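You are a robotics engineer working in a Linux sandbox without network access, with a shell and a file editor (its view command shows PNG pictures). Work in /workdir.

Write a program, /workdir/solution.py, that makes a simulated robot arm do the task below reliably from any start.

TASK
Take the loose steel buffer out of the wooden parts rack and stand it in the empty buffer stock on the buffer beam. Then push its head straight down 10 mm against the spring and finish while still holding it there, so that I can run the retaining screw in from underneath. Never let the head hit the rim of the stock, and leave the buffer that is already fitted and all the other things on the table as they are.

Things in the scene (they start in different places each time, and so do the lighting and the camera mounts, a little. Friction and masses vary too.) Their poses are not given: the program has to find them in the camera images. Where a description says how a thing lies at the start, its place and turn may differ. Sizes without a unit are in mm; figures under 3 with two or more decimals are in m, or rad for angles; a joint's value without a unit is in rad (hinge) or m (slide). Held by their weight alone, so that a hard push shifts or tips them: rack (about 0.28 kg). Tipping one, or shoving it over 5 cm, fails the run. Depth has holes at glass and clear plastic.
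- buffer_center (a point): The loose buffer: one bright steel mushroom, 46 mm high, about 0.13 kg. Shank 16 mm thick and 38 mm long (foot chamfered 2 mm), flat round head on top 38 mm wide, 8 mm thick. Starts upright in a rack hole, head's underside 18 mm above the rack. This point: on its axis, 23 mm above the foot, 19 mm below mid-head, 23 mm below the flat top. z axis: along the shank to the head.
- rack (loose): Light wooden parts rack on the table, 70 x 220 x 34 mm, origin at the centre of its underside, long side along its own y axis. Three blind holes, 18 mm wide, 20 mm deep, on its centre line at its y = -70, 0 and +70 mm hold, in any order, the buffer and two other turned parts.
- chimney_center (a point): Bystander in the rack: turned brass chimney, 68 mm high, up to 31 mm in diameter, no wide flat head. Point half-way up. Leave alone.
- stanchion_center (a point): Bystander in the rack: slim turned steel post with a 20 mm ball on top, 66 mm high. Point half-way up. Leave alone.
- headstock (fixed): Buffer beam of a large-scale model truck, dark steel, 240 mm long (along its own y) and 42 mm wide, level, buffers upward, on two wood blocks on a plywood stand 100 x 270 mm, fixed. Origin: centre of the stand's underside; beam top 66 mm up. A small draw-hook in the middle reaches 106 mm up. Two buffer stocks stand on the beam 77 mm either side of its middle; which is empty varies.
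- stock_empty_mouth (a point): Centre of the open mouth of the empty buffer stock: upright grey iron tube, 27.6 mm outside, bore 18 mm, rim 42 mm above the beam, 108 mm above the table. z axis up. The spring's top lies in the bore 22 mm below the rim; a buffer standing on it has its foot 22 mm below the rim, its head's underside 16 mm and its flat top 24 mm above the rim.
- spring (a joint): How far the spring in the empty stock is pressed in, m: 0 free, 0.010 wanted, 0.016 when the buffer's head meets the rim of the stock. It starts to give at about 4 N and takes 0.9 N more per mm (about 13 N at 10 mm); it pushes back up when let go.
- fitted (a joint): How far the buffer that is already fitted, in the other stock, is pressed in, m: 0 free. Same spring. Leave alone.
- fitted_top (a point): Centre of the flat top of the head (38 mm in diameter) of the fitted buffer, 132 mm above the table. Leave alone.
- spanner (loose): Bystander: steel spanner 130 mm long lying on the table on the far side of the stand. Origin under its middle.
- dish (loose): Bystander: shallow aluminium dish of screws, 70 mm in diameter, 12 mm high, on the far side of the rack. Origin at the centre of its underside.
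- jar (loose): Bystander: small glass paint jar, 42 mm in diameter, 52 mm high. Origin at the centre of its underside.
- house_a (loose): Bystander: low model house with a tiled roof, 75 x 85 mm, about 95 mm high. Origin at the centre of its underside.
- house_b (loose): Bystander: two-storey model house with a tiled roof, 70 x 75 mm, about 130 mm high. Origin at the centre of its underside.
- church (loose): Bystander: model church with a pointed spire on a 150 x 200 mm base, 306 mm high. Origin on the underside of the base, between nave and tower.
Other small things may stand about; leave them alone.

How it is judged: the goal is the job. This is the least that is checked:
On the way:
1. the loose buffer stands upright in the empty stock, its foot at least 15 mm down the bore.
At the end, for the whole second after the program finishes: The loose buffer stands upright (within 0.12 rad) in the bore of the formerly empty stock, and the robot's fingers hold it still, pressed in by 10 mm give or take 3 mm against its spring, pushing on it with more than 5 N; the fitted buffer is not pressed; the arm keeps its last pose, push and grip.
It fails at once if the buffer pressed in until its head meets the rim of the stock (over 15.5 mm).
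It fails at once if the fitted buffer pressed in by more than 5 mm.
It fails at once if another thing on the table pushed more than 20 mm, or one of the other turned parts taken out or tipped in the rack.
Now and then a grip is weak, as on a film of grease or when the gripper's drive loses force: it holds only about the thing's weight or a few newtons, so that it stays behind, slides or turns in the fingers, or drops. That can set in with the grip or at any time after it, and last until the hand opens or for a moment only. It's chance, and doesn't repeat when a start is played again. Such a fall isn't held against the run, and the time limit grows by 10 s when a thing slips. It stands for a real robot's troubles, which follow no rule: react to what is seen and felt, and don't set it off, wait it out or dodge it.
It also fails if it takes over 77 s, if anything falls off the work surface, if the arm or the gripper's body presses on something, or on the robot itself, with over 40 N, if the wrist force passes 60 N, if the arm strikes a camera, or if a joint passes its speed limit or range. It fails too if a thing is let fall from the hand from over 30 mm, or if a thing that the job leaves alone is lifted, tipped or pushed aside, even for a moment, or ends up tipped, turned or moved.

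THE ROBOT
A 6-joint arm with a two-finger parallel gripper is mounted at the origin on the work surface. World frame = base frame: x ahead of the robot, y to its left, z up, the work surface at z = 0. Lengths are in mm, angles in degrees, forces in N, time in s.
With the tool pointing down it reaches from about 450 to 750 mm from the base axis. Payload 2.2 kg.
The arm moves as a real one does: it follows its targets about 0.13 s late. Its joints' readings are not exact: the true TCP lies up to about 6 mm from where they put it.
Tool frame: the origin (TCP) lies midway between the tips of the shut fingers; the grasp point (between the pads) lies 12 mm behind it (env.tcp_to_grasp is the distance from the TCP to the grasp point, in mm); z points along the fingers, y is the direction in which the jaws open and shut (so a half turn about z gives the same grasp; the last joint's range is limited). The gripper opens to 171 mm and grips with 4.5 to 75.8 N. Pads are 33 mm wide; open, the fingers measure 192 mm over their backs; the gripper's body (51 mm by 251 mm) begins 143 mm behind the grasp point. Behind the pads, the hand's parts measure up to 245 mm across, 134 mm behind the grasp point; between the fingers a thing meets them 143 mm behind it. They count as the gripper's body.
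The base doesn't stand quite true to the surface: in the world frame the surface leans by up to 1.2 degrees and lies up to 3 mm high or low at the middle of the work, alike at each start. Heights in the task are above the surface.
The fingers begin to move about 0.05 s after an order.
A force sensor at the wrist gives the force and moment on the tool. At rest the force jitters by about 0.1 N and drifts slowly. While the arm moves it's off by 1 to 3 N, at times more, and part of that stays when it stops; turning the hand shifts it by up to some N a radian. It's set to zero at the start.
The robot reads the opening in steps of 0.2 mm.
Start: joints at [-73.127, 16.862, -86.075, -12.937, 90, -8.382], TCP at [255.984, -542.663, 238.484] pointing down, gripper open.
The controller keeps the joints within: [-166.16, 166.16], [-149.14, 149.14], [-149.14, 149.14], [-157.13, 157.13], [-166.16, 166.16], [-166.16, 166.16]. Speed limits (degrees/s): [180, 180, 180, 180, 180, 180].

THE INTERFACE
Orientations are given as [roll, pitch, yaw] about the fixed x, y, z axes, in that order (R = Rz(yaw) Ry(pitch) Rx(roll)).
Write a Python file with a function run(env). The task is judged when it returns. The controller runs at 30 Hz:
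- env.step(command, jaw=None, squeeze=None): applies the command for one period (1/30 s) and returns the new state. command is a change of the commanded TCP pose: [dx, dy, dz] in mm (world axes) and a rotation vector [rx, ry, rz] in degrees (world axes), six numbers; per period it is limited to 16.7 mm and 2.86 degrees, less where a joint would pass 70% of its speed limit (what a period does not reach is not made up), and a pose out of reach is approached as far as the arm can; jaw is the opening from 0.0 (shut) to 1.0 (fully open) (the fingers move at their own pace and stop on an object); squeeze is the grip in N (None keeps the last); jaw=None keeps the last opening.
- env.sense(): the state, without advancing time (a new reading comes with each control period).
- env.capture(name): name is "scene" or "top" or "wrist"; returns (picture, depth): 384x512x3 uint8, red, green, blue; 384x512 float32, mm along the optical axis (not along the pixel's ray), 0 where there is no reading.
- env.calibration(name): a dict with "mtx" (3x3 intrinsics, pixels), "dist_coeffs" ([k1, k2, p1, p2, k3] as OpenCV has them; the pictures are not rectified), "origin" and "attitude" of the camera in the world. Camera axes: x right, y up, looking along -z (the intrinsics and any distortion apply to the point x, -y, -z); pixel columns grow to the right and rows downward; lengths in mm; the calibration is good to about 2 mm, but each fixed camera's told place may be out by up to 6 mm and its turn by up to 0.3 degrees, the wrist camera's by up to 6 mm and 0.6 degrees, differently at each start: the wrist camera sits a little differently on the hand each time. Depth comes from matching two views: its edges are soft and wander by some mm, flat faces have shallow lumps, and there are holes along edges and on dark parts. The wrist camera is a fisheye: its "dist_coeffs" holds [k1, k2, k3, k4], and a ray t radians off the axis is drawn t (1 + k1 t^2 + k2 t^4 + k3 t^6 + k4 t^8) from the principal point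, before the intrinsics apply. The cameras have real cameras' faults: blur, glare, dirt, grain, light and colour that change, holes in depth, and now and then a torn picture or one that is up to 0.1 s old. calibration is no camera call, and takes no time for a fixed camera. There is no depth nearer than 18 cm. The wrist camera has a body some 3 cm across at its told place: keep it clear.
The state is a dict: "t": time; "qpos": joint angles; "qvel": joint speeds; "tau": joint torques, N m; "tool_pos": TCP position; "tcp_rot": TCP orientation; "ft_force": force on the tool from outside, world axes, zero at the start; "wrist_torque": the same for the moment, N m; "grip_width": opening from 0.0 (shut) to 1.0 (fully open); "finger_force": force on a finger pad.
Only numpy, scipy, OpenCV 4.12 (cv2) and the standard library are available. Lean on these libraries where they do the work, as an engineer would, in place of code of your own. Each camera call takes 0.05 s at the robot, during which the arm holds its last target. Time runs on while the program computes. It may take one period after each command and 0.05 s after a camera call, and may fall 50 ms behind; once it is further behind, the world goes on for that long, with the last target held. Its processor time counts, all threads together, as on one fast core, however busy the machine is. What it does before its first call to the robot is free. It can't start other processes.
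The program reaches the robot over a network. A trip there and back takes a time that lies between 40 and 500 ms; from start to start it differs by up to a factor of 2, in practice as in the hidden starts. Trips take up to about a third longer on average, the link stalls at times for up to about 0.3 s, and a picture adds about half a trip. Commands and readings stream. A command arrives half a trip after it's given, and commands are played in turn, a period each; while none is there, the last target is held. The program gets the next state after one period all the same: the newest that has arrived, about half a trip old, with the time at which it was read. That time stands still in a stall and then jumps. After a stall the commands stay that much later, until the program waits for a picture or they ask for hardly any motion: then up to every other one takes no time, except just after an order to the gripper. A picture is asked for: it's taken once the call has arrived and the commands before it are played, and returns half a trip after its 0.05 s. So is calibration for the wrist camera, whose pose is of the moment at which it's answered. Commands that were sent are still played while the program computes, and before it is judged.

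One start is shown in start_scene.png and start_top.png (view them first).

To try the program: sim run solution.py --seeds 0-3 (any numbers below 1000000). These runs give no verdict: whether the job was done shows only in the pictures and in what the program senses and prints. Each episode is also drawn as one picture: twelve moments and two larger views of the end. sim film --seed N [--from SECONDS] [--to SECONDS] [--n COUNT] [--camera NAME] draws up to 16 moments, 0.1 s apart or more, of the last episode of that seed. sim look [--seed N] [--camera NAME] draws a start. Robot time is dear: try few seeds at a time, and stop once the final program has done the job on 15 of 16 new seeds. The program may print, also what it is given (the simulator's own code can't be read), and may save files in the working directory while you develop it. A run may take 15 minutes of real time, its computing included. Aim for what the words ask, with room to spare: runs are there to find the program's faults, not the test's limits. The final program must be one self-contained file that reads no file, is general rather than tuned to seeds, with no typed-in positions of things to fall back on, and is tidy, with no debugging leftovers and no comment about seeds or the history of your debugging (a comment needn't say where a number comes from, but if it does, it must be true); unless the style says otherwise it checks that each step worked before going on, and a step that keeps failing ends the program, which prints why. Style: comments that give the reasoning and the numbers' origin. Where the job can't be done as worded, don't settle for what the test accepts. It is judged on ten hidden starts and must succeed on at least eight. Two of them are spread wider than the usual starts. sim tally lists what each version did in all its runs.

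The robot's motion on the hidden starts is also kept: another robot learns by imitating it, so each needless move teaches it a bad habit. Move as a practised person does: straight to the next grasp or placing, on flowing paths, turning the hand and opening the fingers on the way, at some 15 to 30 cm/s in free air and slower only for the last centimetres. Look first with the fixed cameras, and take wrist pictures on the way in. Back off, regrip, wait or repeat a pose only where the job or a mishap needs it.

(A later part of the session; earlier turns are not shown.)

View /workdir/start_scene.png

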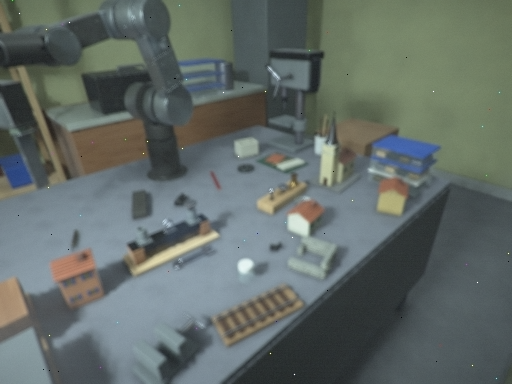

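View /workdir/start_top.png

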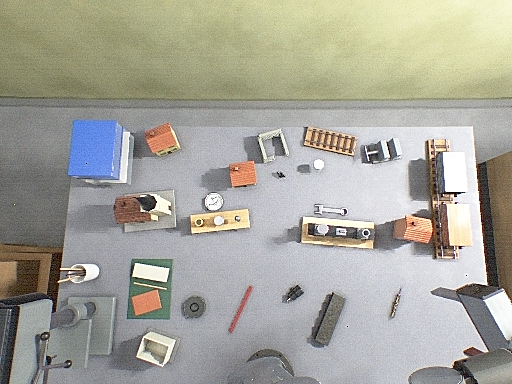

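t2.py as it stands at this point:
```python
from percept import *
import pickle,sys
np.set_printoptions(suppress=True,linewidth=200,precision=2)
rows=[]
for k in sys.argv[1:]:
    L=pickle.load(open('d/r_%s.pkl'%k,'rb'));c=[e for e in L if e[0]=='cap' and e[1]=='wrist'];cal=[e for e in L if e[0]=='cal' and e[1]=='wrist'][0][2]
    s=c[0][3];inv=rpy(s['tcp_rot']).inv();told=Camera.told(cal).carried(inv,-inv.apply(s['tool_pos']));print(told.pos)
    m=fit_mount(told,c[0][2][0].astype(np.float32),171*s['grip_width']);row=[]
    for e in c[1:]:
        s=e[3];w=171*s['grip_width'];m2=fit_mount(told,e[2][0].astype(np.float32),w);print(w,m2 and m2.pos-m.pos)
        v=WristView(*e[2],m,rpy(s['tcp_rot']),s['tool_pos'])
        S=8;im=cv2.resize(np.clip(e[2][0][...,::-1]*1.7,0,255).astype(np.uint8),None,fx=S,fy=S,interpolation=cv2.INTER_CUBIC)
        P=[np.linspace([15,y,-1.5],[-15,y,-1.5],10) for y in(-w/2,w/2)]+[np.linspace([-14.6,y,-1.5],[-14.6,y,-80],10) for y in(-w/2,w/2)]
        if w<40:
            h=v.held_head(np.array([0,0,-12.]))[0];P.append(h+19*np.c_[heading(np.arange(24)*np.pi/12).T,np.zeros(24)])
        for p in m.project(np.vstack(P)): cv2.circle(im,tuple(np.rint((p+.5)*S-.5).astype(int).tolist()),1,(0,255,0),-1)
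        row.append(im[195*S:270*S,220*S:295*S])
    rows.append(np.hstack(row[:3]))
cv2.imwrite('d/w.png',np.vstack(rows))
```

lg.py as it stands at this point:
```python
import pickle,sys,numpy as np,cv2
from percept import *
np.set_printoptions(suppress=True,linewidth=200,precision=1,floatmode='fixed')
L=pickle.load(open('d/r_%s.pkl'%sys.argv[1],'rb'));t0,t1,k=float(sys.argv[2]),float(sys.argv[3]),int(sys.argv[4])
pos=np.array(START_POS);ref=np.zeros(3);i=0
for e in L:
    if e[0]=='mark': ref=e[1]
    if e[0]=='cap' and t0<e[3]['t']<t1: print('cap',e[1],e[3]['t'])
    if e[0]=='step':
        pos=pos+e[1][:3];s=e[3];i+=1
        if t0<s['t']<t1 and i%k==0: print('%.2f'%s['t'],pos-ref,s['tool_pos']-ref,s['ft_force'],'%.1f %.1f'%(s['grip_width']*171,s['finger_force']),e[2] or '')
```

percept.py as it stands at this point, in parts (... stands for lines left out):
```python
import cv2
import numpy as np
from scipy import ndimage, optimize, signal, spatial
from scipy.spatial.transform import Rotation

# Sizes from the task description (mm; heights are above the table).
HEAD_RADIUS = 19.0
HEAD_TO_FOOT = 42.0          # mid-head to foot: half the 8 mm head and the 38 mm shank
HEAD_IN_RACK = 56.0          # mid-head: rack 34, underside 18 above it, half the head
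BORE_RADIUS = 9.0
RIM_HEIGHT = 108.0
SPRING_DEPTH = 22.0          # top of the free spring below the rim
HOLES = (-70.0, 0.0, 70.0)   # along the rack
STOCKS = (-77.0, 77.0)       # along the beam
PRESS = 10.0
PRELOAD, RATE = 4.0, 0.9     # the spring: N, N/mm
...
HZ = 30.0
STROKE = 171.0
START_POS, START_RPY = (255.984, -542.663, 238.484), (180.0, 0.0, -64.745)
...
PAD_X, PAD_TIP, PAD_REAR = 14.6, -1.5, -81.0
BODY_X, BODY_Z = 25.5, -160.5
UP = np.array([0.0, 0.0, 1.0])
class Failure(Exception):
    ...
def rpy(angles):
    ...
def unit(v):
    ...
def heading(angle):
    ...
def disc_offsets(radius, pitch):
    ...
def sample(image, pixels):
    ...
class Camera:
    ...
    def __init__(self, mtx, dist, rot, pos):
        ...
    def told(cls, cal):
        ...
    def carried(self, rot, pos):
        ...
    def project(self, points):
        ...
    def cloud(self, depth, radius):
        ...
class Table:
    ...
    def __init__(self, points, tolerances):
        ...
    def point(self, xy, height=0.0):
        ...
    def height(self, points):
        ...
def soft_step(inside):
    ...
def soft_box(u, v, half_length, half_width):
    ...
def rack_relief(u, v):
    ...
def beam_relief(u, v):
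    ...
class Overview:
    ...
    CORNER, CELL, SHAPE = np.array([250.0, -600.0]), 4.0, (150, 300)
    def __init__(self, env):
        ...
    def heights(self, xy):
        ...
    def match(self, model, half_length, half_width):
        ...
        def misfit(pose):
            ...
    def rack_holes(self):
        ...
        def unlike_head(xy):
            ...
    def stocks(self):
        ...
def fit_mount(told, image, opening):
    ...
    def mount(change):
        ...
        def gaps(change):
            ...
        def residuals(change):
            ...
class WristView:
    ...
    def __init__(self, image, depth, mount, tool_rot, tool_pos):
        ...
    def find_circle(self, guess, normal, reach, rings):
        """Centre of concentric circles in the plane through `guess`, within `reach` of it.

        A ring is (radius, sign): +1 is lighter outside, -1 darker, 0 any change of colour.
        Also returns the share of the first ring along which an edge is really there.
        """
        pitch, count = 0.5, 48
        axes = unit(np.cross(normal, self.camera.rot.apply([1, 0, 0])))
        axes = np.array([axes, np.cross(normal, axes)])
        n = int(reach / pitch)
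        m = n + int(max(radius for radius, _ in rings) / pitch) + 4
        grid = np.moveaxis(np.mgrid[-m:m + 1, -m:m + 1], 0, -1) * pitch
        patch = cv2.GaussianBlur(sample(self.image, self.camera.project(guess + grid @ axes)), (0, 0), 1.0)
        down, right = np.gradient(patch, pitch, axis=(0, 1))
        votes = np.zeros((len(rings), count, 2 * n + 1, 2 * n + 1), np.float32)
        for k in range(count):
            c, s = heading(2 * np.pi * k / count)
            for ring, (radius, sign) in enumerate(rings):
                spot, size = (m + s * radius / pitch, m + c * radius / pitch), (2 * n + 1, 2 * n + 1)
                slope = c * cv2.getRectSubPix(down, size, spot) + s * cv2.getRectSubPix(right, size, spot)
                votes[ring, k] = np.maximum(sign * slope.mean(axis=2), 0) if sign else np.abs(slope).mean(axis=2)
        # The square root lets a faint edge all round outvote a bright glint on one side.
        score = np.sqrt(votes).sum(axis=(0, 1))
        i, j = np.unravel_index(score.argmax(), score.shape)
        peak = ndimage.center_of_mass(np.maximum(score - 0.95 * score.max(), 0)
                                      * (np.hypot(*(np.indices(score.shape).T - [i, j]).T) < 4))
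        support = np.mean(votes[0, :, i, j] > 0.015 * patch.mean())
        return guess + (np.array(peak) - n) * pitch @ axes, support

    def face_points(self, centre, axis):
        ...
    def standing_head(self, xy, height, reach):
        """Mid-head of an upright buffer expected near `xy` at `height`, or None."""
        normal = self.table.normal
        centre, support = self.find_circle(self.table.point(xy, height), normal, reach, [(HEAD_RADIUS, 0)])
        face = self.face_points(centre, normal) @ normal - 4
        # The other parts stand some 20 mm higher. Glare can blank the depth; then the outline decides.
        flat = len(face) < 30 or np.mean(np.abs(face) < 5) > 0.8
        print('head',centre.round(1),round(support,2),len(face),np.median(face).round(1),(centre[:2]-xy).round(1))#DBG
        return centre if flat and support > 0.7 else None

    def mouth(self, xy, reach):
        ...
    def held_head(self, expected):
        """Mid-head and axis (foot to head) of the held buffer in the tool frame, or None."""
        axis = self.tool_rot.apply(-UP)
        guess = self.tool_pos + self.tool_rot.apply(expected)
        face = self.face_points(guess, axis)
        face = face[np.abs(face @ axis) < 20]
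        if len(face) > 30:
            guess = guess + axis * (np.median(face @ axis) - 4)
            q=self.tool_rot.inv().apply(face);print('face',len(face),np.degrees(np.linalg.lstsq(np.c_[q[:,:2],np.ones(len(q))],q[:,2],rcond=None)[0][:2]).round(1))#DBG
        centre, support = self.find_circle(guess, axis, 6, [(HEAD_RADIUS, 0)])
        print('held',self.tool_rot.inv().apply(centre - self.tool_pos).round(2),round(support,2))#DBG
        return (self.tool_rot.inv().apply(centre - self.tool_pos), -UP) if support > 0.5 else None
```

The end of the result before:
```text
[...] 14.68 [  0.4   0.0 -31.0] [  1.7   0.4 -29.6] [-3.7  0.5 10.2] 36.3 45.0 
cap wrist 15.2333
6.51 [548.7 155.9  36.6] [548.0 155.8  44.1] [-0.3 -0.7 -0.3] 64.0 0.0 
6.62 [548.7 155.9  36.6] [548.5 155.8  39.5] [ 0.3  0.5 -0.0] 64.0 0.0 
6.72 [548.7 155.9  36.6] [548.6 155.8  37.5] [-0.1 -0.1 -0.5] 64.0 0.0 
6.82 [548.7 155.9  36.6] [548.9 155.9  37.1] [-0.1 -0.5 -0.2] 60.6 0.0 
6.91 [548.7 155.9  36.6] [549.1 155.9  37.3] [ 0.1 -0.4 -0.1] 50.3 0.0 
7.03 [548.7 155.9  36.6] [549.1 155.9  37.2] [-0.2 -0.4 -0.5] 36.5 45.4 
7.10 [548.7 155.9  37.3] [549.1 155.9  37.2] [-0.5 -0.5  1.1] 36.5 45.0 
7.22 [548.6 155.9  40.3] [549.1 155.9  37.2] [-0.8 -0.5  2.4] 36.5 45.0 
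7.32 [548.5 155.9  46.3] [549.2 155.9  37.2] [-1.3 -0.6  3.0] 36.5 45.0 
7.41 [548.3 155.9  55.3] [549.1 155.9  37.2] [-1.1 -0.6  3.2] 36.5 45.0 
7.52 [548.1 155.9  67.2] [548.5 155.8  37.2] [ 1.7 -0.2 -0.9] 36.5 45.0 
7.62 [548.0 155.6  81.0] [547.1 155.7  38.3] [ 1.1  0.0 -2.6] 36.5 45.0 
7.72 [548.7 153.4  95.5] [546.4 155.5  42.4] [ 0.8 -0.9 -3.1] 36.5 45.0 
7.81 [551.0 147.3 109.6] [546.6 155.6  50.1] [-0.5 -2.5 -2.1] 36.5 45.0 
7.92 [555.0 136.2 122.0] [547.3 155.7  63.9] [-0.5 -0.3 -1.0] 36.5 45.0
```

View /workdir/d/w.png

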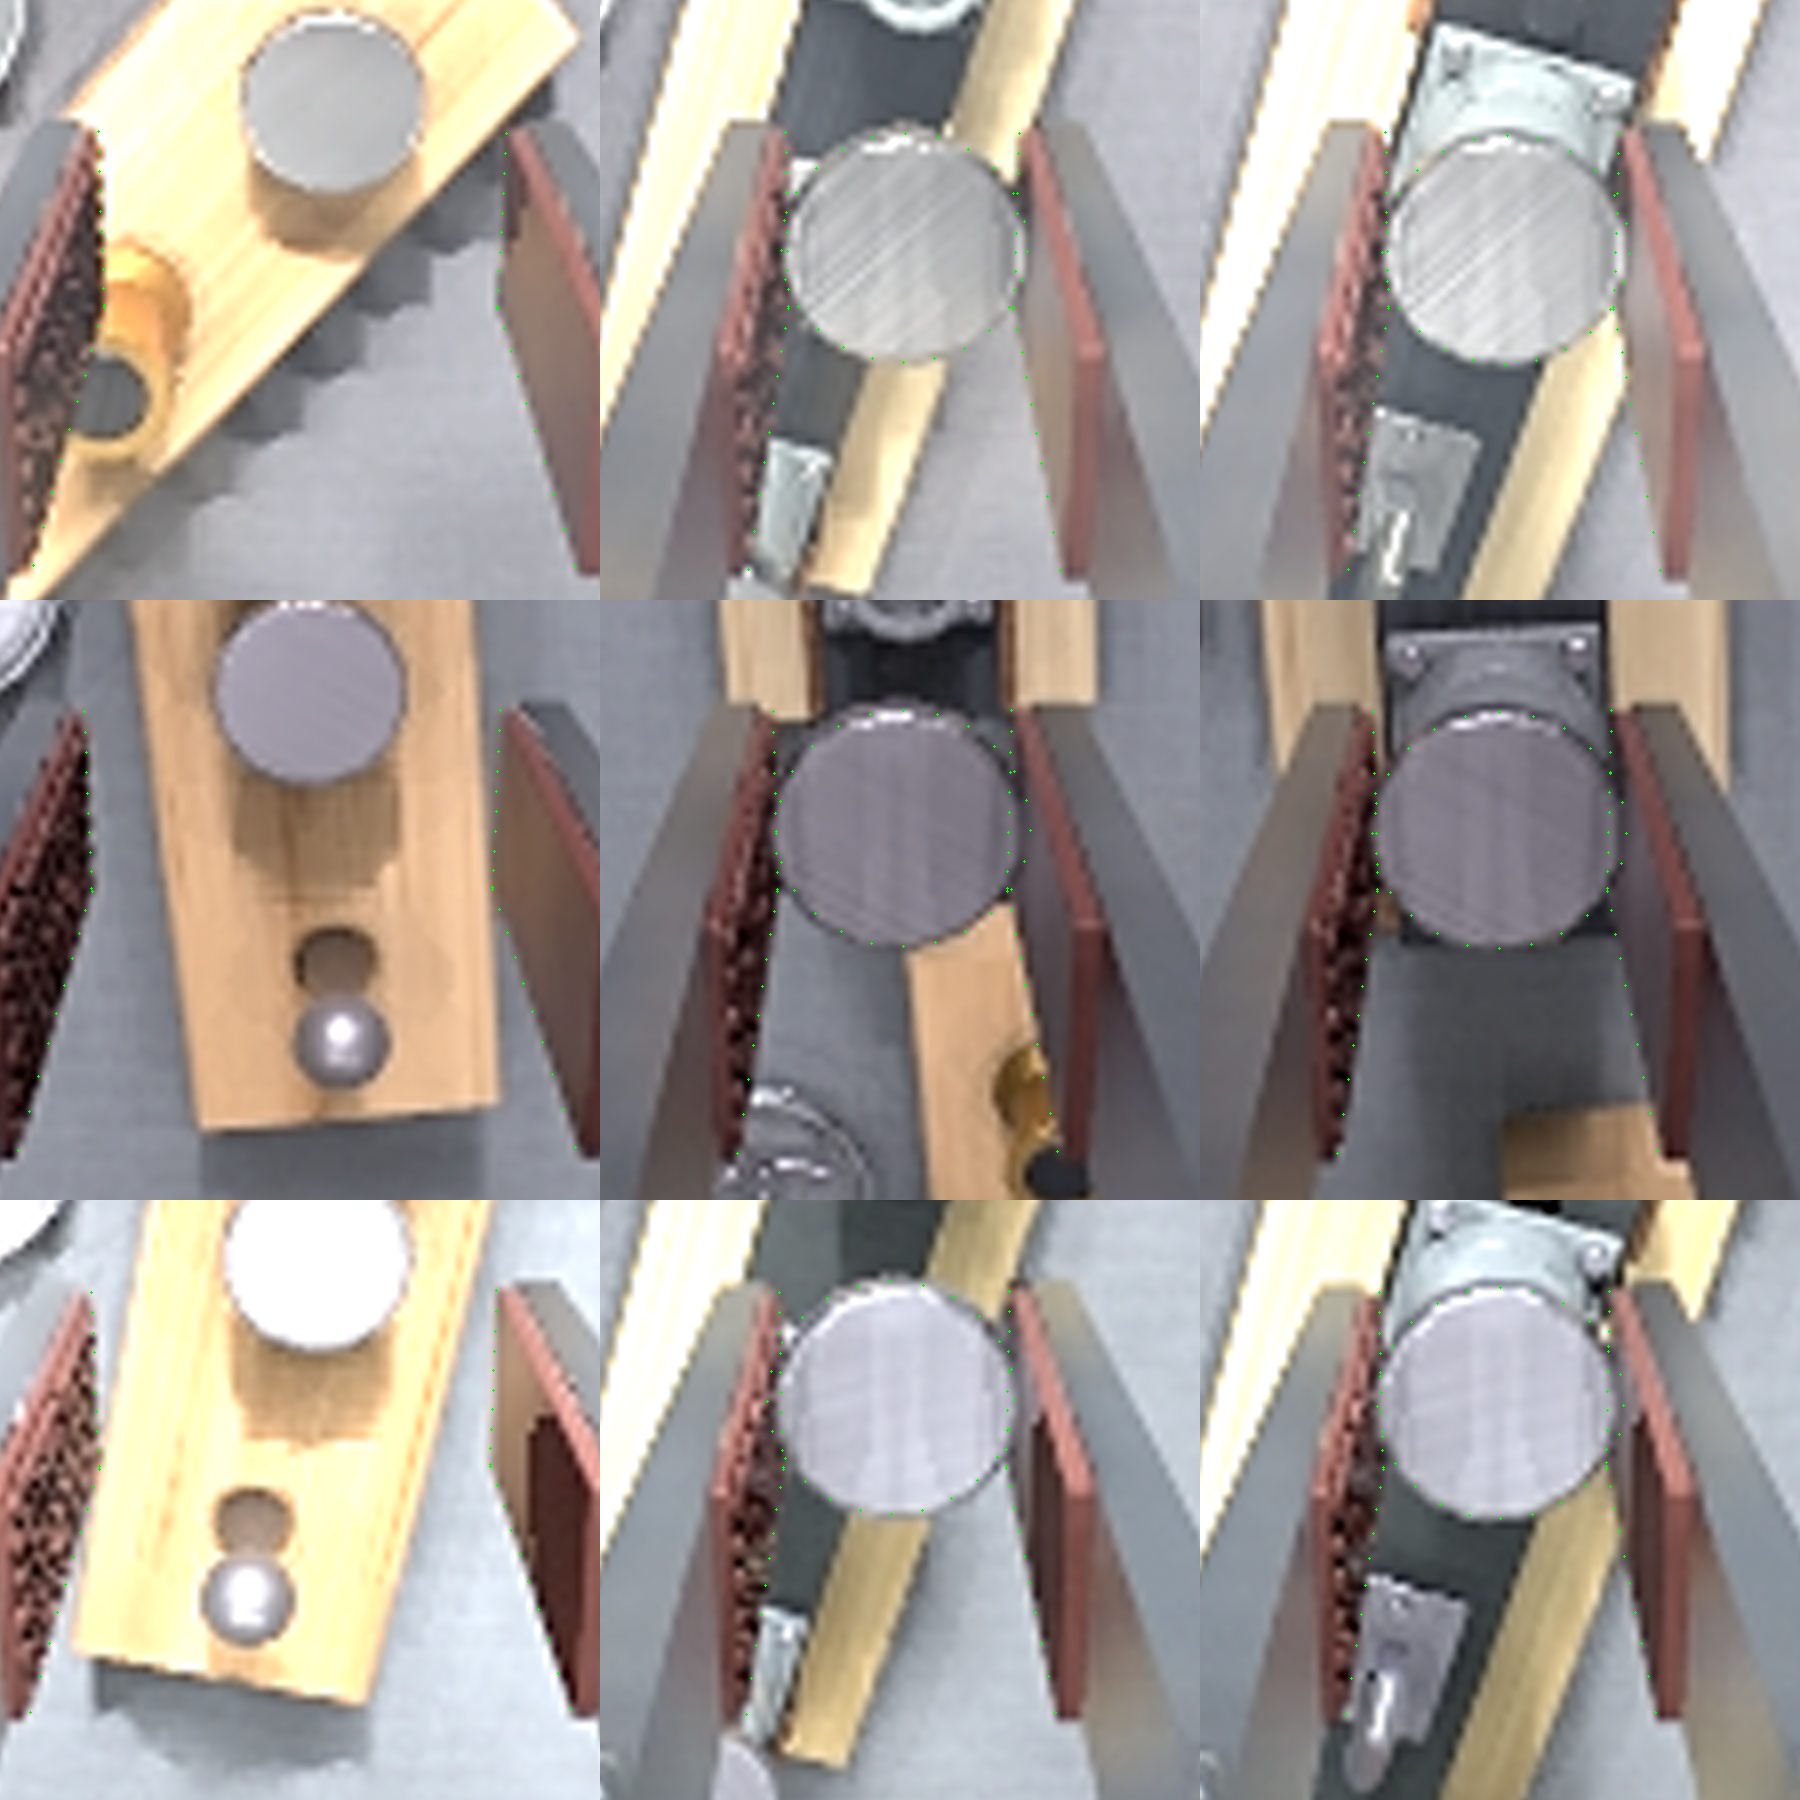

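```bash
cd /workdir; python3 - <<'E'
s=open('percept.py').read()
s=s.replace('''        score = np.sqrt(votes).sum(axis=(0, 1))
''','''        # The blur keeps the peak central where a rounded edge makes the radius uncertain.
        score = ndimage.gaussian_filter(np.sqrt(votes).sum(axis=(0, 1)), 0.6 / pitch)
''')
s=s.replace("reach, [(HEAD_RADIUS, 0)])","reach, [(HEAD_OUTLINE, 0)])").replace("axis, 6, [(HEAD_RADIUS, 0)])","axis, 6, [(HEAD_OUTLINE, 0)])")
s=s.replace("HEAD_TO_FOOT =","HEAD_OUTLINE = 18.5          # its edge is rounded, so it looks a little smaller\nHEAD_TO_FOOT =")
open('percept.py','w').write(s)
E
python3 t2.py 426545 440648 417933 | grep held; sim tally | tail -4
cat > act.py <<'E'


# ------------------------------------------------------------------ motion

class Arm:
    """The commanded pose, the newest readings, and smooth moves."""

    # A path is averaged over one period of the arm's own swing (about 0.47 s), which
    # rounds its corners and leaves the swing unexcited; the short window softens the jerk.
    SMOOTHING = np.convolve(np.ones(14) / 14, np.ones(5) / 5)

    def __init__(self, env):
        self.env = env
        # Not from the readings: until it first moves, the arm hangs 12 mm off its target.
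        self.pos, self.rot = np.array(START_POS), rpy(START_RPY)
        self.state = env.sense()

    @property
    def width(self):
        return self.state["grip_width"] * STROKE

    @property
    def holding(self):
        """The head reads 36.5 mm in a firm grip, 38 mm in a slack one."""
        return 34 < self.width < 41

    def read_pose(self):
        return rpy(self.state["tcp_rot"]), self.state["tool_pos"]

    def step(self, move=np.zeros(6), **grip):
        self.state = self.env.step(move, **grip)
        self.pos = self.pos + move[:3]
        self.rot = Rotation.from_rotvec(move[3:], degrees=True) * self.rot

    def follow(self, points, speeds, rot=None, turn_share=0.8, stop=None, **grip):
        """Flow through `points` at each leg's speed, turning to `rot` in the first part of the way.

        Brakes and returns False as soon as `stop()` is true.
        """
        points = np.vstack([self.pos, points])
        times = np.r_[0, np.cumsum(np.linalg.norm(np.diff(points, axis=0), axis=1) / speeds + 1e-6)]
        turn = np.zeros(3) if rot is None else (rot * self.rot.inv()).as_rotvec(degrees=True)
        times *= max(1, np.linalg.norm(turn) / TURN_SPEED / (turn_share * times[-1]))
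        ticks = np.linspace(0, times[-1], int(times[-1] * HZ) + 2)
        poses = np.c_[np.array([np.interp(ticks, times, column) for column in points.T]).T,
                      np.outer(np.minimum(ticks / (turn_share * times[-1]), 1), turn)]
        for move in signal.convolve(np.diff(poses, axis=0), self.SMOOTHING[:, None], method="direct"):
            self.step(move, **grip)
            grip = {}
            if stop and stop():
                for fade in np.linspace(0.85, 0.1, 6):
                    self.step(fade * move)
                return False
        return True

    def wait(self, done, seconds):
        for _ in range(int(seconds * HZ)):
            if done():
                return True
            self.step()
        return done()

    def grip(self):
        """Shut the fingers; True if they have the head, firmly."""
        self.step(jaw=0.0, squeeze=SQUEEZE)
        self.wait(lambda: self.width < 41, 2.0)
        self.wait(lambda: self.state["finger_force"] > SQUEEZE / 2 or self.width < 34, 0.7)
        print('grip',round(self.state['t'],2),round(self.width,1),round(self.state['finger_force'],1))#DBG
        return self.holding and self.state["finger_force"] > SQUEEZE / 2

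    def release(self):
        self.step(jaw=OPENING / STROKE)
        self.wait(lambda: self.width > 45, 2.0)

    def picture(self, mount):
        """A wrist picture with the arm at rest, so that the readings belong to it."""
        for _ in range(6):       # the arm's 0.13 s of lag, and a picture's possible age
            self.step()
        before = self.pos
        for attempt in range(5):
            image, depth = self.env.capture("wrist")
            self.state = self.env.sense()
            rot, pos = self.read_pose()
            print('look', round(self.state['t'],2), (pos - self.pos).round(2))#DBG
            if np.linalg.norm(pos - before) < 2.5:
                break
            before = pos
        if np.linalg.norm(pos - self.pos) > 4:       # a move was cut short: go on from where the arm is
            self.pos, self.rot = pos, rot
        return WristView(image, depth, mount, rot, pos)


def aligned(rot, tool_vector, direction):
    """`rot` turned by as little as makes `tool_vector` point along `direction`."""
    return Rotation.align_vectors([direction], [rot.apply(tool_vector)])[0] * rot


# ------------------------------------------------------------------ the job

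class Job:
    def __init__(self, env):
        self.env, self.arm = env, Arm(env)
        self.floor = 0.0                 # height of the table in the arm's readings
        self.survey()
        self.mount = self.calibrate()

    def survey(self):
        for _ in range(3):
            self.overview = Overview(self.env)
            self.holes, stocks = self.overview.rack_holes(), self.overview.stocks()
            if self.holes and stocks:
                self.stock = stocks[0]
                return
        raise Failure("the top camera doesn't show both the rack and the buffer beam")

    def calibrate(self):
        told = Camera.told(self.env.calibration("wrist"))
        for _ in range(4):
            image, _ = self.env.capture("wrist")
            self.arm.state = self.env.sense()
            rot, pos = self.arm.read_pose()
            mount = fit_mount(told.carried(rot.inv(), -rot.inv().apply(pos)), image.astype(np.float32), self.arm.width)
            if mount:
                return mount
        raise Failure("the wrist camera doesn't show the finger pads where they should be")

    def working_rot(self):
        """The least turn of the hand that keeps its long body away from tall things at both places."""
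        points = self.overview.points
        tall = points[self.overview.table.height(points) > 160, :2]
        options = []
        for turn in (0, -15, 15, -30, 30, -45, 45):
            rot = aligned(rpy([0, 0, turn]) * self.arm.rot, UP, -self.overview.table.normal)
            axes = rot.as_matrix()[:2, :2]
            gap = min(np.linalg.norm(np.maximum(np.abs((tall - xy) @ axes - [37, 0]) - [63, 126], 0), axis=1).min(initial=70)
                      for xy in (self.holes[0], self.stock))
            options.append((gap, rot))
        print('gaps',[round(g) for g,_ in options])#DBG
        return max(options, key=lambda option: option[0])[1]

    def arc(self, start, end, hang):
        """A path round the base, lifted just enough to clear what lies below by 25 mm."""
        share = np.linspace(0, 1, 40)
        radius = np.interp(share, [0, 1], [np.hypot(*start[:2]), np.hypot(*end[:2])])
        angle = np.interp(share, [0, 1], [np.arctan2(start[1], start[0]), np.arctan2(end[1], end[0])])
        xy = radius[:, None] * heading(angle).T
        below = self.overview.heights(xy[:, None] + disc_offsets(55, 5)).max(axis=1)
        z = self.floor + np.minimum(below, 135) + 25 + hang
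        z[0], z[-1] = max(z[0], start[2]), max(z[-1], end[2])
        outline = np.vstack([np.c_[share, z], [[0, -100], [1, -100]]])
        top = np.sort([k for k in spatial.ConvexHull(outline).vertices if k < len(z)])
        return np.vstack([np.c_[xy, np.interp(share, share[top], z[top])], end])

    def look(self, find):
        """What `find` makes of a wrist picture; a spoilt picture is taken again."""
        for _ in range(2):
            view = self.arm.picture(self.mount)
            found = find(view)
            if found is not None:
                break
        return view, found

    def pick_standing(self, xy, height, rot):
        """Come in above an upright buffer, find it, and grip its head. None if it isn't there."""
        hover = np.r_[xy, self.floor + height + 55]
        self.arm.follow(self.arc(self.arm.pos, hover, 0), TRAVEL, rot, jaw=OPENING / STROKE)
        view, head = self.look(lambda view: view.standing_head(xy, height, 24))
        if head is None:
            return None
        self.floor, normal = view.table.point(head[:2])[2], view.table.normal
        grasp = head - GRASP_DEPTH * normal
        self.arm.follow([grasp + 35 * normal, grasp], [140, 100], aligned(self.arm.rot, UP, -normal), 0.5)
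        self.take_hold()
        return head

    def take_hold(self):
        for _ in range(3):
            if self.arm.grip():
                self.head, self.axis = np.array([0, 0, -GRASP_DEPTH]), -UP
                return
            if not self.arm.holding:
                raise Lost
            self.arm.release()
        raise Failure("the gripper doesn't build up its force")

    def look_point(self):
        """The foot 50 mm above the rim, and 14 mm aside so that the head doesn't hide the mouth."""
        aside = -14 * unit(self.arm.rot.apply([1, 0, 0])[:2])
        foot = np.r_[self.stock + aside, self.floor + RIM_HEIGHT + 50]
        return foot - self.arm.rot.apply(self.head - HEAD_TO_FOOT * self.axis)

    def carry(self):
        """Out of the hole, gently while the shank could drag the rack, and over to the stock."""
        arm = self.arm
        out = -arm.rot.apply(UP)
        path = np.vstack([arm.pos + 16 * out, self.arc(arm.pos + 75 * out, self.look_point(), 30)])
        speeds = np.r_[55, 160, np.full(len(path) - 2, TRAVEL)]
        if not arm.follow(path, speeds, stop=lambda: not arm.holding):
            raise Lost

    def aim(self):
        """Find the mouth and the held head in one picture, so that the camera's errors cancel."""
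        view, mouth = self.look(lambda view: view.mouth(self.stock, 20))
        if not self.arm.holding:
            raise Lost
        if mouth is None:
            raise Failure("the wrist camera doesn't show the mouth of the empty stock")
        self.head, self.axis = view.held_head(self.head) or (self.head, self.axis)
        self.head[1] = 0.0
        self.mouth, self.normal, self.stock = mouth, view.table.normal, mouth[:2]
        self.unloaded = self.arm.state["ft_force"]

    def entry(self, rot):
        """The TCP's place when the foot is in the centre of the mouth."""
        return self.mouth - rot.apply(self.head - HEAD_TO_FOOT * self.axis)

    def push(self, start_speed):
        arm, normal = self.arm, self.normal
        entry = self.entry(arm.rot)
        inward = -unit(entry * [1, 1, 0])
        depth = (entry - arm.pos) @ normal
        speed, contact, centre, aside = start_speed, None, np.zeros(3), arm.pos - entry + depth * normal
        best, stalled, trim, settled = -np.inf, 0, 0.0, 0
        for _ in range(int(8 * HZ)):
            offset, force = arm.state["tool_pos"] - entry, arm.state["ft_force"] - self.unloaded
            reached, load = -offset @ normal, force @ normal
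            side = force - load * normal
            if not arm.holding:
                raise Lost
            if reached > -3 and np.linalg.norm(side) > 3:
                centre = offset + reached * normal + 0.7 * unit(side)
                centre *= min(1, 4 / np.linalg.norm(centre))
            spring = load - 0.15 * np.linalg.norm(side)
            if spring < 2.5:
                contact = None
            elif contact is None and reached > 5:
                contact = reached - 0.2
            if contact is not None:
                goal = contact + PRESS + SAG * (PRELOAD + RATE * PRESS)
            elif reached > 4:
                goal = min(reached + 11, SPRING_DEPTH + 10)
            else:
                goal = max(reached + 4.5, 3.5)
            if load > 30:
                goal = min(goal, depth)
            speed += 0.3 * (np.clip(6 * (goal - depth), -20, max(35, -5 * depth)) - speed)
            depth += speed / HZ
            spring_top = SPRING_DEPTH if contact is None else contact
            expected = np.clip(4 * (depth - spring_top), 0, max(0, PRELOAD + RATE * (depth - spring_top)))
            aside += 0.25 * (centre + SPLAY * expected * inward - aside)
            arm.step(np.r_[entry - depth * normal + aside - arm.pos, 0, 0, 0])
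            if reached > best + 0.15:
                best, progress_time = reached, arm.state["t"]
            still = arm.state["t"] - progress_time
            if abs(goal - depth) < 0.3 and still > (0.2 if reached > depth - 3 and reached > 8 else 1.2):
                break
        print('push t %.2f'%arm.state['t'],'contact',contact and round(contact,1),'reached %.1f spring %.1f'%(reached,spring),side.round(1),centre.round(1))#DBG
        return reached, contact, spring


class Lost(Exception):
    """The buffer is not between the fingers."""


TURN_SPEED, SQUEEZE, OPENING, TRAVEL, GRASP_DEPTH, SAG, SPLAY = 50, 45, 64, 260, 12, 0.15, 0.11


def run(env):
    job = Job(env)
    arm = job.arm
    try:
        head = job.pick_standing(job.holes[0], HEAD_IN_RACK, job.working_rot())
        job.stock = job.stock + 0.7 * (head[:2] - job.holes[0])
        job.carry()
        job.aim()
        rot = aligned(arm.rot, job.axis, job.normal)
        entry, n = job.entry(rot), job.normal
        env.mark(entry, n)
        arm.follow([entry + 25 * n, entry + 8 * n, entry + 2 * n], [120, 100, 40], rot, 0.4)
        job.push(0)
        view = arm.picture(job.mount)
        face = view.face_points(job.mouth + 14 * n, n)
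        print('seen press', (132 - np.median(view.table.height(face + job.mouth + 14 * n))).round(1), (arm.state['ft_force'] - job.unloaded).round(1), ((entry - arm.state['tool_pos']) @ n).round(1))
    except Lost:
        print('LOST', arm.state['t'], arm.state['tool_pos']); [arm.step() for _ in range(30)]; env.capture('wrist'); env.capture('top')
E
cat percept.py act.py wrap.py > dev.py; sim run dev.py --seeds 3-10 | grep -v "look\|drawn"; sim tally | tail -3
```

```text
held [ -1.3    0.25 -10.37] 1.0
held [ -2.04   0.49 -10.48] 0.98
held [ -0.94   0.47 -12.12] 1.0
held [ -1.05   0.51 -12.26] 1.0
held [ -0.01  -0.09 -11.6 ] 1.0
held [ -0.52  -0.04 -11.62] 1.0
version 2, probe.py: 12 runs, on seeds 2-13; peak wrist force 0 N, highest fall 0 mm, largest shift of a thing to be left alone 0 mm
version 3, probe.py: 2 runs, on seeds 0-1; peak wrist force 2 N, highest fall 0 mm, largest shift of a thing to be left alone 0 mm
version 4, dev.py: 3 runs, on seeds 2-4; peak wrist force 24 N, highest fall 0 mm, largest shift of a thing to be left alone 3 mm
The program as it stands hasn't run.
seed 3: ran (16.49 s, 0.11 s of it while the program computed)
  peaks (forces smoothed over 0.04 s; joint_speed as a share of its limit): {'wrist_N': 14.65, 'joint_speed': 0.16}
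  printed:
    gaps [70, 70, 70, 70, 70, 70, 70]
    head [548.2 155.5  48.5] 1.0 249 0.3 [-3.5 -0.8]
    grip 7.22 36.5 45.5
    mouth [592.  -72.8 100.1] 1.0 [-2.  -0.2]
    face 385 [-0.5  1.2]
    held [ -0.68   1.11 -12.26] 0.98
    push t 14.06 contact 21.0 reached 30.6 spring 12.5 [-5.8  4.8 -0.1] [0.1 1.  0. ]
    seen press 8.8 [-5.8  4.6 13.4] 30.6
    log 440648
seed 4: ran (16.8 s, 0.1 s of it while the program computed)
  peaks (forces smoothed over 0.04 s; joint_speed as a share of its limit): {'wrist_N': 12.87, 'joint_speed': 0.13}
  printed:
    gaps [70, 70, 70, 70, 70, 70, 70]
    head [ 646.5 -199.    50.2] 1.0 242 0.1 [-5.1 -4.6]
    grip 6.38 36.3 45.1
    mouth [499.2 165.4 101.6] 1.0 [ 2.2 -9.4]
    face 363 [0.5 1. ]
    held [  0.18   0.99 -11.52] 0.98
    push t 14.30 contact 22.0 reached 31.9 spring 13.2 [-4.7  0.7 -0.1] [ 0.   0.4 -0. ]
    seen press 9.9 [-5.   0.5 13.8] 31.9
    log 417933
seed 5: ran (18.27 s, 0.15 s of it while the program computed)
  peaks (forces smoothed over 0.04 s; joint_speed as a share of its limit): {'wrist_N': 14.43, 'joint_speed': 0.2}
  printed:
    gaps [70, 70, 70, 70, 43, 70, 13]
    head [618.8 293.9  53. ] 1.0 254 -0.3 [-1.7 -8.1]
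    grip 8.02 36.5 45.5
    mouth [424.9 -72.1 100. ] 1.0 [-1.9  5. ]
    face 372 [0.6 0.7]
    held [ -1.52   0.57 -10.98] 0.98
    push t 15.83 contact 22.1 reached 32.4 spring 13.5 [-2.5  5.  -0. ] [1.  1.4 0. ]
    seen press 10.8 [-2.7  4.7 14.1] 32.4
    log 427355
seed 6: ran (15.94 s, 0.11 s of it while the program computed)
  peaks (forces smoothed over 0.04 s; joint_speed as a share of its limit): {'wrist_N': 15.38, 'joint_speed': 0.15}
  printed:
    gaps [70, 70, 70, 70, 70, 70, 70]
    head [ 515.8 -172.4   49.3] 1.0 250 -0.2 [-2.9  1.1]
    grip 5.76 36.5 45.1
    mouth [533.2 167.1 103.2] 1.0 [ 1.2 -9.2]
    face 390 [0.9 1.5]
    held [ -0.56   0.33 -10.95] 1.0
    push t 13.53 contact 24.2 reached 33.8 spring 13.9 [-6.4  0.3 -0.1] [-0.1  0.5 -0. ]
    seen press 11.6 [-6.6  0.2 14.8] 33.8
    log 454184
seed 7: ran (17.62 s, 0.08 s of it while the program computed)
  peaks (forces smoothed over 0.04 s; joint_speed as a share of its limit): {'wrist_N': 13.94, 'joint_speed': 0.14}
  printed:
    gaps [70, 70, 70, 70, 70, 70, 70]
    head [633.4 275.1  53.3] 1.0 257 -0.2 [-5.4 -4.8]
    grip 7.72 36.5 45.0
    mouth [552.6 -35.6 103.1] 1.0 [-3.2  0.1]
    face 372 [0.7 0. ]
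    held [ -0.16   0.4  -11.  ] 0.98
    push t 15.30 contact 22.9 reached 32.6 spring 12.8 [-4.3  3.2 -0. ] [0.3 0.8 0. ]
    seen press 10.4 [-4.7  3.2 13.4] 32.6
    log 414809
seed 8: ran (15.42 s, 0.14 s of it while the program computed)
  peaks (forces smoothed over 0.04 s; joint_speed as a share of its limit): {'wrist_N': 13.56, 'joint_speed': 0.16}
  printed:
    gaps [70, 70, 59, 70, 48, 70, 50]
    head [ 514.1 -159.6   48.3] 1.0 242 -0.3 [-2.7  4.2]
    grip 5.56 36.8 27.0
    mouth [464.1 246.6 101.4] 1.0 [ 1.8 -7.7]
    face 359 [0.4 0.8]
    held [-0.27  0.5  -8.23] 0.96
    push t 13.28 contact 22.3 reached 32.1 spring 12.5 [-5.6 -0.4 -0.1] [-0.4  0.2 -0. ]
    seen press 9.7 [-5.9 -0.3 13.1] 32.1
    log 446780
seed 9: ran (18.77 s, 0.12 s of it while the program computed)
  peaks (forces smoothed over 0.04 s; joint_speed as a share of its limit): {'wrist_N': 14.69, 'joint_speed': 0.17}
  printed:
    gaps [52, 70, 37, 70, 40, 70, 31]
    head [453.8 276.7  50.3] 1.0 250 -0.4 [-6.2 -9.8]
    grip 7.91 36.3 45.1
    mouth [ 585.9 -204.4  103. ] 1.0 [-10.8   2.7]
    face 382 [0.3 0.2]
    held [ -0.8    0.77 -10.84] 1.0
    push t 16.24 contact 23.0 reached 32.4 spring 13.2 [-3.3  6.3 -0. ] [0.6 1.4 0. ]
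    seen press 9.9 [-3.5  6.1 14. ] 32.4
    log 426584
seed 10: ran (15.23 s, 0.19 s of it while the program computed)
  peaks (forces smoothed over 0.04 s; joint_speed as a share of its limit): {'wrist_N': 14.85, 'joint_speed': 0.15}
  printed:
    gaps [70, 70, 70, 70, 70, 70, 70]
    head [ 543.5 -199.9   47.5] 1.0 242 0.0 [-6.8 -4.2]
    grip 5.78 36.8 25.0
    mouth [641.2  53.8 102.4] 1.0 [-0.2 -8.6]
    face 358 [-0.4  1.1]
    held [ -0.42   0.92 -11.76] 1.0
    push t 12.84 contact 22.0 reached 31.2 spring 13.3 [-6.5  2.9 -0.1] [-0.1  0.9 -0. ]
    seen press 9.2 [-6.7  2.8 14.3] 31.2
    log 453013
8 run
version 4, dev.py: 3 runs, on seeds 2-4; peak wrist force 24 N, highest fall 0 mm, largest shift of a thing to be left alone 3 mm
version 5, dev.py: 8 runs, on seeds 3-10; peak wrist force 15 N, highest fall 0 mm, largest shift of a thing to be left alone 3 mm
The program as it stands hasn't run.
```

```bash
cd /workdir; python3 lg.py 446780 5.2 7.6 2; echo;python3 lg.py 453013 5.5 7.4 2; echo; python3 lg.py 426584 12.4 17 3
```

View /workdir/pics/film_20_9.png

```text
5.25 [ 514.2 -159.6   36.3] [ 514.2 -159.6   37.2] [ 0.3  0.5 -0.3] 64.0 0.0 
5.33 [ 514.2 -159.6   36.3] [ 514.3 -159.6   36.7] [ 0.1  0.0 -0.3] 63.1 0.0 
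5.38 [ 514.2 -159.6   36.3] [ 514.5 -159.7   36.7] [-0.2 -0.3 -0.3] 58.0 0.0 
5.46 [ 514.2 -159.6   36.3] [ 514.6 -159.8   36.9] [0.3 0.1 0.5] 49.3 0.0 
5.52 [ 514.2 -159.6   36.3] [ 514.6 -159.8   36.8] [0.2 0.0 0.2] 42.0 0.0 
5.59 [ 514.2 -159.6   36.3] [ 514.6 -159.7   36.8] [0.2 0.5 0.5] 36.5 45.0 
5.66 [ 514.2 -159.6   36.5] [ 514.6 -159.8   36.8] [-0.1  0.4  1.1] 36.5 45.0 
5.72 [ 514.2 -159.6   37.2] [ 514.6 -159.8   36.8] [0.1 0.5 1.5] 36.5 45.0 
5.78 [ 514.2 -159.6   38.4] [ 514.7 -159.8   36.8] [-0.0  0.5  1.9] 36.5 45.0 
5.85 [ 514.2 -159.6   40.1] [ 514.7 -159.8   36.8] [-0.2  0.3  2.2] 36.5 45.0 
5.92 [ 514.2 -159.6   42.5] [ 514.7 -159.8   36.8] [-0.1  0.4  2.1] 36.5 45.0 
5.98 [ 514.1 -159.6   46.2] [ 514.5 -159.6   36.8] [ 1.5 -0.0  1.0] 36.5 45.0 
6.04 [ 514.1 -159.6   51.3] [ 513.6 -159.2   36.8] [ 0.7 -0.4 -1.5] 36.5 45.0 
6.12 [ 514.0 -159.6   57.7] [ 512.7 -158.7   38.1] [ 0.9 -0.4 -1.7] 36.5 45.0 
6.18 [ 514.0 -159.6   65.3] [ 512.7 -158.7   40.2] [ 0.8  0.6 -1.8] 36.5 45.0 
6.25 [ 513.9 -159.6   73.8] [ 512.7 -158.8   43.7] [-0.1  0.3 -1.5] 36.5 45.0 
6.32 [ 514.0 -158.9   83.0] [ 512.7 -158.9   48.6] [ 1.3  1.2 -2.5] 36.5 45.0 
6.39 [ 514.5 -156.6   92.5] [ 513.1 -159.1   55.8] [ 0.2  0.5 -1.7] 36.5 45.0 
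6.45 [ 515.6 -152.2  101.6] [ 513.2 -159.2   62.4] [ 0.6  0.4 -1.1] 37.0 12.2 
6.52 [ 517.1 -145.4  109.9] [ 513.1 -159.1   70.5] [ 0.4 -0.5 -1.2] 36.5 45.0 
6.58 [ 519.1 -136.3  117.4] [ 513.1 -158.8   79.4] [ 0.7  0.2 -1.9] 36.5 45.0 
6.65 [ 521.4 -124.9  124.1] [ 513.8 -157.2   89.0] [-0.4 -0.4 -0.2] 36.5 45.0 
6.72 [ 524.0 -111.1  130.0] [ 514.9 -153.7   98.5] [ 1.3 -1.5 -1.0] 36.5 45.0 
6.78 [526.6 -95.7 135.3] [ 516.4 -147.8  107.2] [-0.8 -0.0  0.4] 36.5 45.0 
6.85 [528.9 -79.4 140.4] [ 518.2 -139.6  115.0] [-1.6 -1.2 -0.5] 36.5 45.0 
6.92 [530.8 -63.0 145.5] [ 520.3 -129.0  122.0] [-0.5 -0.2  0.0] 36.5 45.0 
6.97 [532.1 -46.6 150.6] [ 522.4 -117.9  127.5] [ 0.2 -1.2 -0.7] 36.5 45.0 
7.05 [533.0 -30.1 155.7] [ 525.2 -101.4  133.7] [ 1.4  1.2 -1.5] 36.5 45.0 
7.12 [533.3 -13.6 160.8] [527.7 -83.4 139.4] [ 0.3  0.9 -1.3] 36.5 45.0 
7.19 [533.1   2.9 165.7] [529.5 -67.1 144.3] [-0.2  0.4 -1.2] 36.5 45.0 
7.26 [532.4  19.4 170.2] [530.9 -50.6 149.4] [-0.5 -0.3 -3.3] 36.5 45.0 
7.32 [531.2  36.1 174.0] [531.7 -36.3 153.8] [ 2.4 -0.5 -3.4] 36.5 45.0 
7.38 [529.4  52.8 177.0] [532.2 -19.8 158.9] [-0.7  0.7 -3.8] 36.5 45.0 
7.45 [527.1  69.5 179.4] [532.3  -3.3 163.9] [-0.9  0.6 -1.6] 36.5 45.0 
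7.52 [524.2  86.3 181.0] [531.9  13.2 168.6] [1.2 0.4 1.2] 36.5 45.0 
7.58 [520.8 103.1 181.9] [530.9  29.8 172.7] [0.2 0.3 0.2] 36.5 45.0 

5.54 [ 543.7 -199.9   35.5] [ 543.8 -199.9   35.9] [-0.3  0.0 -0.1] 63.1 0.0 
5.54 [ 543.7 -199.9   35.5] [ 543.8 -199.9   35.9] [-0.3  0.0 -0.1] 63.1 0.0 
5.70 [ 543.7 -199.9   35.5] [ 544.1 -200.1   36.1] [-0.5  0.0  0.2] 46.2 0.0 
5.78 [ 543.7 -199.9   35.5] [ 544.1 -200.0   36.0] [ 0.4  0.2 -0.0] 36.8 25.0 
5.84 [ 543.7 -199.9   35.6] [ 544.1 -200.0   36.0] [-0.6 -0.0  0.9] 36.3 45.0 
5.91 [ 543.7 -199.9   36.0] [ 544.1 -200.1   36.0] [-0.6  0.4  1.5] 36.3 45.0 
5.97 [ 543.7 -199.9   36.9] [ 544.1 -200.1   36.0] [-0.5  0.2  1.9] 36.3 45.0 
6.04 [ 543.6 -199.9   38.4] [ 544.1 -200.1   36.0] [-0.5  0.4  2.5] 36.3 45.0 
6.10 [ 543.6 -199.9   40.4] [ 544.1 -200.1   36.0] [-0.9  0.1  2.6] 36.3 45.0 
6.16 [ 543.6 -199.9   43.4] [ 544.1 -200.1   36.0] [-0.7  0.2  2.8] 36.3 45.0 
6.24 [ 543.5 -199.9   47.8] [ 544.1 -200.1   36.0] [-0.8  0.5  2.9] 36.3 45.0 
6.31 [ 543.5 -199.9   53.6] [ 544.0 -200.0   36.0] [ 0.5 -0.3  2.0] 36.3 45.0 
6.38 [ 543.4 -199.9   60.7] [ 543.2 -199.6   36.1] [ 1.5 -0.6 -1.5] 36.3 45.0 
6.44 [ 543.3 -199.9   68.7] [ 542.2 -199.1   36.6] [ 0.2 -0.3 -2.2] 36.3 45.0 
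6.50 [ 543.4 -199.6   77.7] [ 541.9 -199.0   38.4] [ 0.9 -0.5 -2.0] 36.3 45.0 
6.57 [ 544.2 -198.2   87.4] [ 541.9 -199.0   41.6] [ 0.3 -0.6 -2.8] 36.3 45.0 
6.63 [ 546.0 -195.1   97.2] [ 541.9 -199.2   46.2] [ 0.9  0.7 -2.6] 36.3 45.0 
6.70 [ 549.0 -189.9  106.3] [ 542.1 -199.3   52.2] [ 1.0 -0.8 -1.7] 36.3 45.0 
6.75 [ 553.1 -182.6  114.5] [ 542.4 -199.5   57.7] [-0.5  0.6 -2.3] 36.3 45.0 
6.84 [ 558.4 -173.1  121.6] [ 542.6 -199.6   68.8] [-0.5  0.2 -0.9] 36.3 45.0 
6.90 [ 564.6 -161.4  127.7] [ 542.6 -199.5   76.6] [-1.1 -0.7 -1.4] 36.3 45.0 
6.97 [ 571.6 -147.7  132.8] [ 543.5 -198.3   87.4] [-0.7 -1.3 -1.6] 36.3 45.0 
7.03 [ 578.8 -132.9  137.0] [ 545.3 -195.7   96.1] [ 0.6 -0.5 -1.1] 36.3 45.0 
7.11 [ 585.8 -117.5  140.7] [ 548.9 -190.3  106.8] [-0.6 -1.0 -2.5] 36.3 45.0 
7.17 [ 592.3 -101.9  144.1] [ 553.1 -183.0  115.1] [-0.6 -1.2 -2.7] 36.3 45.0 
7.24 [598.4 -86.1 147.5] [ 558.3 -173.5  122.2] [-0.6 -2.2 -1.7] 36.3 45.0 
7.29 [604.1 -70.1 150.9] [ 562.8 -165.0  126.8] [-0.6 -2.5 -2.2] 36.3 45.0 
7.38 [609.3 -53.9 154.2] [ 571.3 -148.3  133.2] [-0.7 -0.4 -1.5] 36.3 45.0 

12.44 [ 0.8  1.4 18.5] [ 7.7 10.1 46.1] [-0.2  0.1 -0.6] 36.3 45.0 
12.53 [ 0.0  0.3 11.5] [ 5.9  8.3 41.4] [ 0.1 -0.5 -1.5] 36.3 45.0 
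12.64 [-0.1  0.0  6.6] [ 3.8  5.6 34.1] [-0.1  0.3 -1.5] 36.3 45.0 
12.73 [-0.0 -0.0  3.6] [ 2.1  3.3 26.5] [-0.0 -1.5 -2.2] 36.3 45.0 
12.83 [-0.0 -0.0  2.4] [ 0.4  1.5 17.8] [-0.1 -0.5 -2.8] 36.3 45.0 
12.94 [-0.0 -0.0  2.0] [-0.4  0.4 10.4] [-0.8 -1.0 -1.9] 36.3 45.0 
13.04 [-0.0 -0.0  1.1] [-0.3  0.2  6.0] [-0.3 -0.2 -2.1] 36.3 45.0 
13.14 [ 0.0  0.0 -0.9] [-0.1  0.1  3.5] [-0.8 -0.6 -2.0] 36.3 45.0 
13.23 [ 0.0  0.0 -2.6] [0.1 0.0 2.7] [-0.4 -1.1 -1.8] 36.3 45.0 
13.33 [ 0.0  0.0 -3.5] [ 0.3 -0.1  2.5] [-0.4 -1.0 -1.8] 36.3 45.0 
13.44 [ 0.0  0.0 -3.8] [ 0.6 -0.2  1.8] [-0.6 -0.2 -1.5] 36.3 45.0 
13.52 [ 0.0  0.0 -3.8] [ 0.3 -0.1  0.0] [ 0.2 -0.3 -1.3] 36.3 45.0 
13.63 [ 0.1  0.0 -4.3] [-0.1  0.3 -2.7] [ 0.0  0.3 -1.4] 36.3 45.0 
13.72 [ 0.1  0.0 -5.5] [ 0.2  0.3 -3.3] [ 0.2  0.4 -1.5] 36.3 45.0 
13.83 [ 0.1  0.0 -6.8] [ 0.1  0.4 -3.8] [ 0.3  0.5 -1.5] 36.3 45.0 
13.94 [ 0.1  0.0 -7.8] [ 0.2  0.3 -3.8] [-0.0  0.5 -1.7] 36.3 45.0 
14.04 [ 0.1  0.0 -8.4] [ 0.3  0.2 -4.3] [-0.2  0.9 -1.1] 36.3 45.0 
14.14 [  0.1   0.0 -10.3] [ 0.3  0.3 -5.6] [ 0.0  1.1 -0.9] 36.3 45.0 
14.22 [  0.2   0.0 -13.2] [ 0.3  0.3 -6.6] [ 0.1  1.1 -1.3] 36.3 45.0 
14.34 [  0.2   0.0 -15.9] [ 0.2  0.3 -7.9] [ 1.2  1.2 -1.7] 36.3 45.0 
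14.43 [  0.2   0.0 -18.0] [ 0.3  0.2 -8.4] [ 0.7  1.0 -0.9] 36.3 45.0 
14.54 [  0.2   0.0 -19.3] [  0.4   0.1 -10.2] [ 0.9  1.9 -1.0] 36.3 45.0 
14.64 [  0.2   0.0 -20.5] [  0.4   0.3 -13.3] [ 1.1  1.5 -0.8] 36.3 45.0 
14.74 [  0.2   0.0 -22.4] [  0.4   0.4 -16.1] [ 0.9  1.7 -1.3] 36.3 45.0 
14.84 [  0.2   0.6 -24.8] [  0.4   0.5 -18.0] [ 0.7  2.0 -0.8] 36.3 45.0 
14.93 [  0.1   1.0 -27.2] [  0.5   0.4 -19.2] [ 1.4  2.5 -0.7] 36.3 45.0 
15.04 [ -0.0   1.2 -29.1] [  0.5   0.4 -20.5] [ 1.0  3.3 -0.5] 36.3 45.0 
15.14 [ -0.2   1.4 -30.7] [  0.6   0.5 -22.3] [1.8 3.3 0.1] 36.3 45.0 
15.23 [ -0.3   1.5 -31.9] [  0.8   0.3 -23.7] [-2.1  4.6  5.2] 36.3 45.0 
15.32 [ -0.4   1.5 -33.4] [  0.9   0.4 -25.6] [-1.6  4.4  5.4] 36.3 45.0 
15.44 [ -0.5   1.6 -34.5] [  1.0   0.5 -27.6] [-2.5  5.2  7.6] 36.3 45.0 
15.54 [ -0.7   1.7 -35.0] [  1.0   0.6 -28.8] [-3.1  5.2  9.2] 36.3 45.0 
15.64 [ -0.7   1.8 -35.2] [  1.2   0.7 -29.8] [-3.2  5.5 10.7] 36.3 45.0 
15.74 [ -0.6   1.8 -35.1] [  1.3   0.7 -30.9] [-3.2  6.1 11.3] 36.3 45.0 
15.83 [ -0.5   1.9 -35.1] [  1.3   0.8 -31.7] [-3.7  6.3 12.4] 36.3 45.0 
15.94 [ -0.5   1.9 -35.0] [  1.3   0.8 -32.2] [-3.8  6.2 12.4] 36.3 45.0 
16.04 [ -0.5   1.9 -34.9] [  1.3   0.8 -32.3] [-3.9  6.1 12.5] 36.3 45.0 
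16.14 [ -0.5   1.9 -34.9] [  1.3   0.8 -32.3] [-3.9  6.0 12.5] 36.3 45.0 
16.24 [ -0.5   1.9 -34.9] [  1.4   0.8 -32.3] [-3.9  5.9 12.2] 36.3 45.0 
16.34 [ -0.5   1.9 -34.9] [  1.4   0.8 -32.3] [-3.8  5.6 12.2] 36.3 45.0 
16.44 [ -0.5   1.9 -34.9] [  1.4   0.8 -32.3] [-3.8  5.6 12.2] 36.3 45.0 
cap wrist 16.9
```

```text
The path /workdir/pics/film_20_9.png does not exist. Please provide a valid path.
```

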